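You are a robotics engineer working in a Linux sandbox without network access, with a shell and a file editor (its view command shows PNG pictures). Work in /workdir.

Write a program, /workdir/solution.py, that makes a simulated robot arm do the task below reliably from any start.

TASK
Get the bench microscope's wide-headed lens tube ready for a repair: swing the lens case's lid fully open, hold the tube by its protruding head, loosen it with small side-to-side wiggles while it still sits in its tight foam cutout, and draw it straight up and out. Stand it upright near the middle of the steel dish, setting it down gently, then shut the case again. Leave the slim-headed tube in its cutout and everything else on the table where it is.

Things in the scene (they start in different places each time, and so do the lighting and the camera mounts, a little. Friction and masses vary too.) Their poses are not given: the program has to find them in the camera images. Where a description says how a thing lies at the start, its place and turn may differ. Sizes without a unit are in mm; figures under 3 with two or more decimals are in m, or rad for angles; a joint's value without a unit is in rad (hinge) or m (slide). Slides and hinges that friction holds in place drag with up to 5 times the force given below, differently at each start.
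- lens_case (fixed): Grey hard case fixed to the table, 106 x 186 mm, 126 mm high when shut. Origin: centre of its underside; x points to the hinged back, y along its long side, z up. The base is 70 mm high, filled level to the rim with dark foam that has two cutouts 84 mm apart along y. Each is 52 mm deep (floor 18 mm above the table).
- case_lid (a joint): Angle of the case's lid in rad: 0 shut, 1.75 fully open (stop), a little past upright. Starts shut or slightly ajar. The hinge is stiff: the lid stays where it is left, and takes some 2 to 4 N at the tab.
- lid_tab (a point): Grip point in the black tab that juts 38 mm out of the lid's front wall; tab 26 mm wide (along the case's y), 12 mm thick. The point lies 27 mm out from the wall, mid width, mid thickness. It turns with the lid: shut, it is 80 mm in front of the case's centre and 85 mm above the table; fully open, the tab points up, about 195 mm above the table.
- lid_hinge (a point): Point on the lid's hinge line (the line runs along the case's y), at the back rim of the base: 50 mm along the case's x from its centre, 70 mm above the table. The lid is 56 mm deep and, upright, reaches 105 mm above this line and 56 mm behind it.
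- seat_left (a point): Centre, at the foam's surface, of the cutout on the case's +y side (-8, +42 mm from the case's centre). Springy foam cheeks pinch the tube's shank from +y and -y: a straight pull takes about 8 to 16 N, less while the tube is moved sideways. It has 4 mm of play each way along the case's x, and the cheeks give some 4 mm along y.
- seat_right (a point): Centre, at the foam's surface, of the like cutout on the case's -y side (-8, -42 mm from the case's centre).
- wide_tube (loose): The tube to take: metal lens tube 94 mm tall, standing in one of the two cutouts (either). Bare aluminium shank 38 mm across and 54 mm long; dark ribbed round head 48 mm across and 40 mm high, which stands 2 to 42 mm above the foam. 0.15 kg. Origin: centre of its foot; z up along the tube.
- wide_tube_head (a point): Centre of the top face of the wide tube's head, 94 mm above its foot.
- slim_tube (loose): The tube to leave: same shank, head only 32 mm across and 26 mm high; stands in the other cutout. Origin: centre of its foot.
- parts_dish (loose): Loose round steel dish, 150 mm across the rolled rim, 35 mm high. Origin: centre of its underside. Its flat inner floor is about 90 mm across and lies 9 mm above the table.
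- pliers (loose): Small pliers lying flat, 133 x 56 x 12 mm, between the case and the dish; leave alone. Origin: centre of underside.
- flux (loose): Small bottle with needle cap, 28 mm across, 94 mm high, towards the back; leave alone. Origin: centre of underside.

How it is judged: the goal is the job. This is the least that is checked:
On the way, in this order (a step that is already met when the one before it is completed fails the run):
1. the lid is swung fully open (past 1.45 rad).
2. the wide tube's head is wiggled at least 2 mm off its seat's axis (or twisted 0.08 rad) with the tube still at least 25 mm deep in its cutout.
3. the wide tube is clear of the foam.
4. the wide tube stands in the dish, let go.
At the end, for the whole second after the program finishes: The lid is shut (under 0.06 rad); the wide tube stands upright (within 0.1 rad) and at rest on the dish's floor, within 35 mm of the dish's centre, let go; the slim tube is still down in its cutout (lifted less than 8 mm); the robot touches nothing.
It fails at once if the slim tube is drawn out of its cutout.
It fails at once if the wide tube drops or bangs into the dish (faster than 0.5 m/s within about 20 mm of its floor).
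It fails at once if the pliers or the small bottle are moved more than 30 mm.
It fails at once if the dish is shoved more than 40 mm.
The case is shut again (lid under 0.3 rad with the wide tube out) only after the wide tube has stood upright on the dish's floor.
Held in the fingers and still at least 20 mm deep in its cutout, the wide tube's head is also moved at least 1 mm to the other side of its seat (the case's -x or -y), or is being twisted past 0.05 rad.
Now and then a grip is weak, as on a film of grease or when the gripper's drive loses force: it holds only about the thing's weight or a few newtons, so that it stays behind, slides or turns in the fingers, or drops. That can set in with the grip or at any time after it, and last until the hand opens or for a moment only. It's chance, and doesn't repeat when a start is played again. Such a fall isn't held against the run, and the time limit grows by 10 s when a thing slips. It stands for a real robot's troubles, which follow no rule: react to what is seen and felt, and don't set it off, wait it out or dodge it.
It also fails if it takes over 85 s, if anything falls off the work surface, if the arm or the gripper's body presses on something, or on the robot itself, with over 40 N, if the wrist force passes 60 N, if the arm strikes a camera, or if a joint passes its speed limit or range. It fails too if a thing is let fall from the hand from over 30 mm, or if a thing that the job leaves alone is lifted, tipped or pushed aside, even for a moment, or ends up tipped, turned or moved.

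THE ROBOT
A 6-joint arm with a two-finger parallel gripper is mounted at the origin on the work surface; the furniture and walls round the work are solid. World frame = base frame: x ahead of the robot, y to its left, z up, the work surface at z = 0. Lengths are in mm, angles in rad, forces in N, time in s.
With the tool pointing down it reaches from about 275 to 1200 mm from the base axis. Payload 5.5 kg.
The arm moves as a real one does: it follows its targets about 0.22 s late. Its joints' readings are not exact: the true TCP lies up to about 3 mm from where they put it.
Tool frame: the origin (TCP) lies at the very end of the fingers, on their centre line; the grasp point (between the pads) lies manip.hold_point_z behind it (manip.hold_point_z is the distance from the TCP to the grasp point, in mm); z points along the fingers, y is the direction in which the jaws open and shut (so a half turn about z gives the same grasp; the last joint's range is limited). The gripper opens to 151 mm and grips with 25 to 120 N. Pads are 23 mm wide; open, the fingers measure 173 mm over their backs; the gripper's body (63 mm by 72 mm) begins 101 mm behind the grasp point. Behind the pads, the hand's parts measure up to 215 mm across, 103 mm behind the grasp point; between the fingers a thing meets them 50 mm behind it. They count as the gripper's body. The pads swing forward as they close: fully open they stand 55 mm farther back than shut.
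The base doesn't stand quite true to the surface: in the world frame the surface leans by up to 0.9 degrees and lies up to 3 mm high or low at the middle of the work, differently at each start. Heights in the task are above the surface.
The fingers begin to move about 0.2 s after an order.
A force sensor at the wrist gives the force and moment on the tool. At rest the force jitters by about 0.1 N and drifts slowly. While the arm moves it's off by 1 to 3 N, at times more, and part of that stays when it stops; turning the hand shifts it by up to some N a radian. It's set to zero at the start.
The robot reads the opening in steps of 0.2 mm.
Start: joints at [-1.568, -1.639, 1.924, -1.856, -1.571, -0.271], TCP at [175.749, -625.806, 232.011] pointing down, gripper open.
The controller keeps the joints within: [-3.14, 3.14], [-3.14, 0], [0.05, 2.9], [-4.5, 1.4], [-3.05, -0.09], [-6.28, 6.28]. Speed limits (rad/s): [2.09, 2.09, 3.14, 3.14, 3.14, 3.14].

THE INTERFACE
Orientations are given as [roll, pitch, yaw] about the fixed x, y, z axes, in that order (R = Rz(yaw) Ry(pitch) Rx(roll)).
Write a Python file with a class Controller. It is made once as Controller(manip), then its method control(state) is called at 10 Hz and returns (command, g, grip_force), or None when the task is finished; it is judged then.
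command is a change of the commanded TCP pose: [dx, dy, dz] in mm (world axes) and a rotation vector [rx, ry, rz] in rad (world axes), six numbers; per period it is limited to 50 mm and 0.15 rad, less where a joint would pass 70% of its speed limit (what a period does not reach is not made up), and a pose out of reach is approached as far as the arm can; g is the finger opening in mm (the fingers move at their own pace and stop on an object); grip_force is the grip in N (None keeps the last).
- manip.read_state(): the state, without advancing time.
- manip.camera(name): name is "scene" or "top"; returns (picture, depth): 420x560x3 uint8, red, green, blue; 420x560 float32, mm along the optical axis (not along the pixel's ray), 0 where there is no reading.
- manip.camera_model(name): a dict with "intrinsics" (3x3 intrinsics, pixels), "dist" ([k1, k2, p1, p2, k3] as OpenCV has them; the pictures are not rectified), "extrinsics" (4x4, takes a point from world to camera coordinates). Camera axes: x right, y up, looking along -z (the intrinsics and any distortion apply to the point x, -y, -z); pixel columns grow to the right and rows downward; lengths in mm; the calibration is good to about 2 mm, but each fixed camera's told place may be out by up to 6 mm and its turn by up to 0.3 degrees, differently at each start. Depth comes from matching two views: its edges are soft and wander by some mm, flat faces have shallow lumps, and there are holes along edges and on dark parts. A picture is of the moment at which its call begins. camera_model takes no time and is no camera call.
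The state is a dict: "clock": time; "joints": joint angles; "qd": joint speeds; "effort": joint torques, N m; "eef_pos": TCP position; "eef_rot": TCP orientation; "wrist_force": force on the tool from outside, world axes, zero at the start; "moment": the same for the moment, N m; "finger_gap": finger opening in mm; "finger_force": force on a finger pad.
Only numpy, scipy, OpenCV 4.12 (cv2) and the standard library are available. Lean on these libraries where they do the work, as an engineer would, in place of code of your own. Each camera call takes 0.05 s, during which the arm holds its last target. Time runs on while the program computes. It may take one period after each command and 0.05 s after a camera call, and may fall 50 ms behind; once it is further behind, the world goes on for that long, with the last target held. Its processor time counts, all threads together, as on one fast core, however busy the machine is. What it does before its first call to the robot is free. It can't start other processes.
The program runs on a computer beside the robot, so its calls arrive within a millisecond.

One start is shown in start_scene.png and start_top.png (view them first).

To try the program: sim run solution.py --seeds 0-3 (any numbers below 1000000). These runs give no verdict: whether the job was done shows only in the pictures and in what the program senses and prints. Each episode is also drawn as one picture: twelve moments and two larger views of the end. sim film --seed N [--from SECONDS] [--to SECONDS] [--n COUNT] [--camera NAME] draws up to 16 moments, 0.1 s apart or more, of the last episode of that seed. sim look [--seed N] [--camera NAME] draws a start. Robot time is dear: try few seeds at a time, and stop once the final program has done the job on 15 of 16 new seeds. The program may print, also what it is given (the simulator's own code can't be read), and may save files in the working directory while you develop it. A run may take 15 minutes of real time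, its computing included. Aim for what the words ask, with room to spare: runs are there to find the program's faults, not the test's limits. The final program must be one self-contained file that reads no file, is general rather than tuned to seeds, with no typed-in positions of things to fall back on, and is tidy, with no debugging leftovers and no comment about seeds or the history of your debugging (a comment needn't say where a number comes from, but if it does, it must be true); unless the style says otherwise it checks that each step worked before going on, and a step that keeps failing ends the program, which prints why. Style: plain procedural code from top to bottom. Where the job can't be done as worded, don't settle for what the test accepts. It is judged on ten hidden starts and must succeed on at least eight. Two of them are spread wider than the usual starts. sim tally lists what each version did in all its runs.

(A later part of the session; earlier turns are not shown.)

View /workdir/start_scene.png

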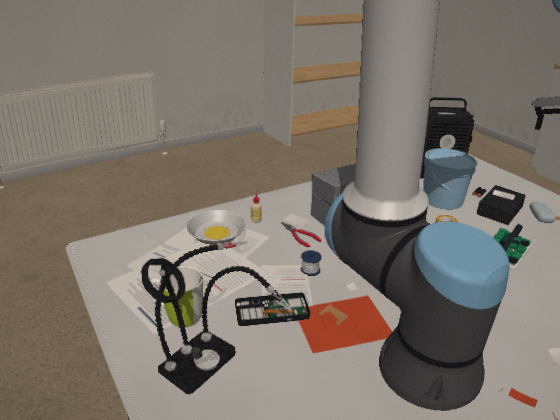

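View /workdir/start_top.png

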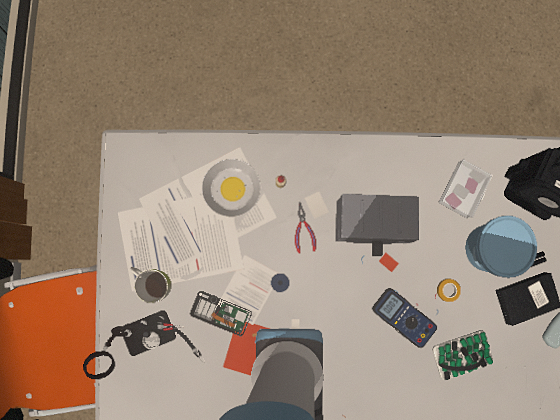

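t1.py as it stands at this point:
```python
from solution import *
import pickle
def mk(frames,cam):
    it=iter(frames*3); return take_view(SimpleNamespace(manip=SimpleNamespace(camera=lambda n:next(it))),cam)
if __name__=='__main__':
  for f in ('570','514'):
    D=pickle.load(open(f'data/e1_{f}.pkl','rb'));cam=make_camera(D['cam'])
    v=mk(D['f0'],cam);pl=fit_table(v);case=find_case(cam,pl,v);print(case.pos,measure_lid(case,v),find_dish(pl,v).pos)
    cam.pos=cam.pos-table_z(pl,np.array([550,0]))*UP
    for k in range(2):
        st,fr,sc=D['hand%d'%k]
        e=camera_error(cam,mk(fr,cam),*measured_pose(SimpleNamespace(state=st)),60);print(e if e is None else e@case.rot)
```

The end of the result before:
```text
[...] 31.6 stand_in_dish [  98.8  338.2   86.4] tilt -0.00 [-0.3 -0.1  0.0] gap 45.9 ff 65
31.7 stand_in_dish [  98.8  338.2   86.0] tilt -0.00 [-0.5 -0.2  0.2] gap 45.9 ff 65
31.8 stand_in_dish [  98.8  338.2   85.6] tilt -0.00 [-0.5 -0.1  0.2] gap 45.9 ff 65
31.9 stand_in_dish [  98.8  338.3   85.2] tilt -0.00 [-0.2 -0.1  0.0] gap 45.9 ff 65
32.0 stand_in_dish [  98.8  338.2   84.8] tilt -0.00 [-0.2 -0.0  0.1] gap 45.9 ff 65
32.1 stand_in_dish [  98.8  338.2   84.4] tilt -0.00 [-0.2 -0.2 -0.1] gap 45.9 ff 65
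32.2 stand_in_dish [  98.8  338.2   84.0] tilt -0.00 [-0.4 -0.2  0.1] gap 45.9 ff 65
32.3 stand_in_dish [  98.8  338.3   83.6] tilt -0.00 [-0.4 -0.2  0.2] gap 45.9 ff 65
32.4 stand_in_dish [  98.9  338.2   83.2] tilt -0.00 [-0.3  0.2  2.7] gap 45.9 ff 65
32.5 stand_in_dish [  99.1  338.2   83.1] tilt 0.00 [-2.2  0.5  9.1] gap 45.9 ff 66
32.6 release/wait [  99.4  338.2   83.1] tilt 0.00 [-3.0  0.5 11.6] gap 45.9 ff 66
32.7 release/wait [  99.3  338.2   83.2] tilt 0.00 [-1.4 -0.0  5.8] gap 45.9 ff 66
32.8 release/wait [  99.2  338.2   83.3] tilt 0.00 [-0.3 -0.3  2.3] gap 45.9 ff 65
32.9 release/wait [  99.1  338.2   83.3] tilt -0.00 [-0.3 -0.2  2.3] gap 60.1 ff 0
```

```bash
cd /workdir; cat > v4.py <<'E'
from t1 import *
import sys
rows=[]
for f in sys.argv[1:]:
    D=pickle.load(open(f,'rb'));cam=make_camera(D['cam']);cam.pos=D['campos'];row=[]
    fr=[x[1] for x in D['frames']]
    for k in range(6,len(fr),3):
        v=mk(fr[k:k+3],cam);H=v.cloud[...,2]-table_z(D['plane'],v.cloud)
        h=cv2.applyColorMap(np.clip(np.nan_to_num(H)*1.4+10,0,255).astype(np.uint8),cv2.COLORMAP_TURBO);h[np.isnan(H)]=0
        row.append(np.vstack([v.colour[110:310,140:460,::-1].astype(np.uint8),h[110:310,140:460]]))
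    row=(row+[row[0]*0]*3)[:3]
    rows.append(np.hstack(row))
cv2.imwrite('pics/a.png',cv2.resize(np.vstack(rows),None,fx=1.8,fy=1.8,interpolation=cv2.INTER_CUBIC))
E
python3 v4.py data/r_13618.pkl data/r_13742.pkl
```

View /workdir/pics/a.png

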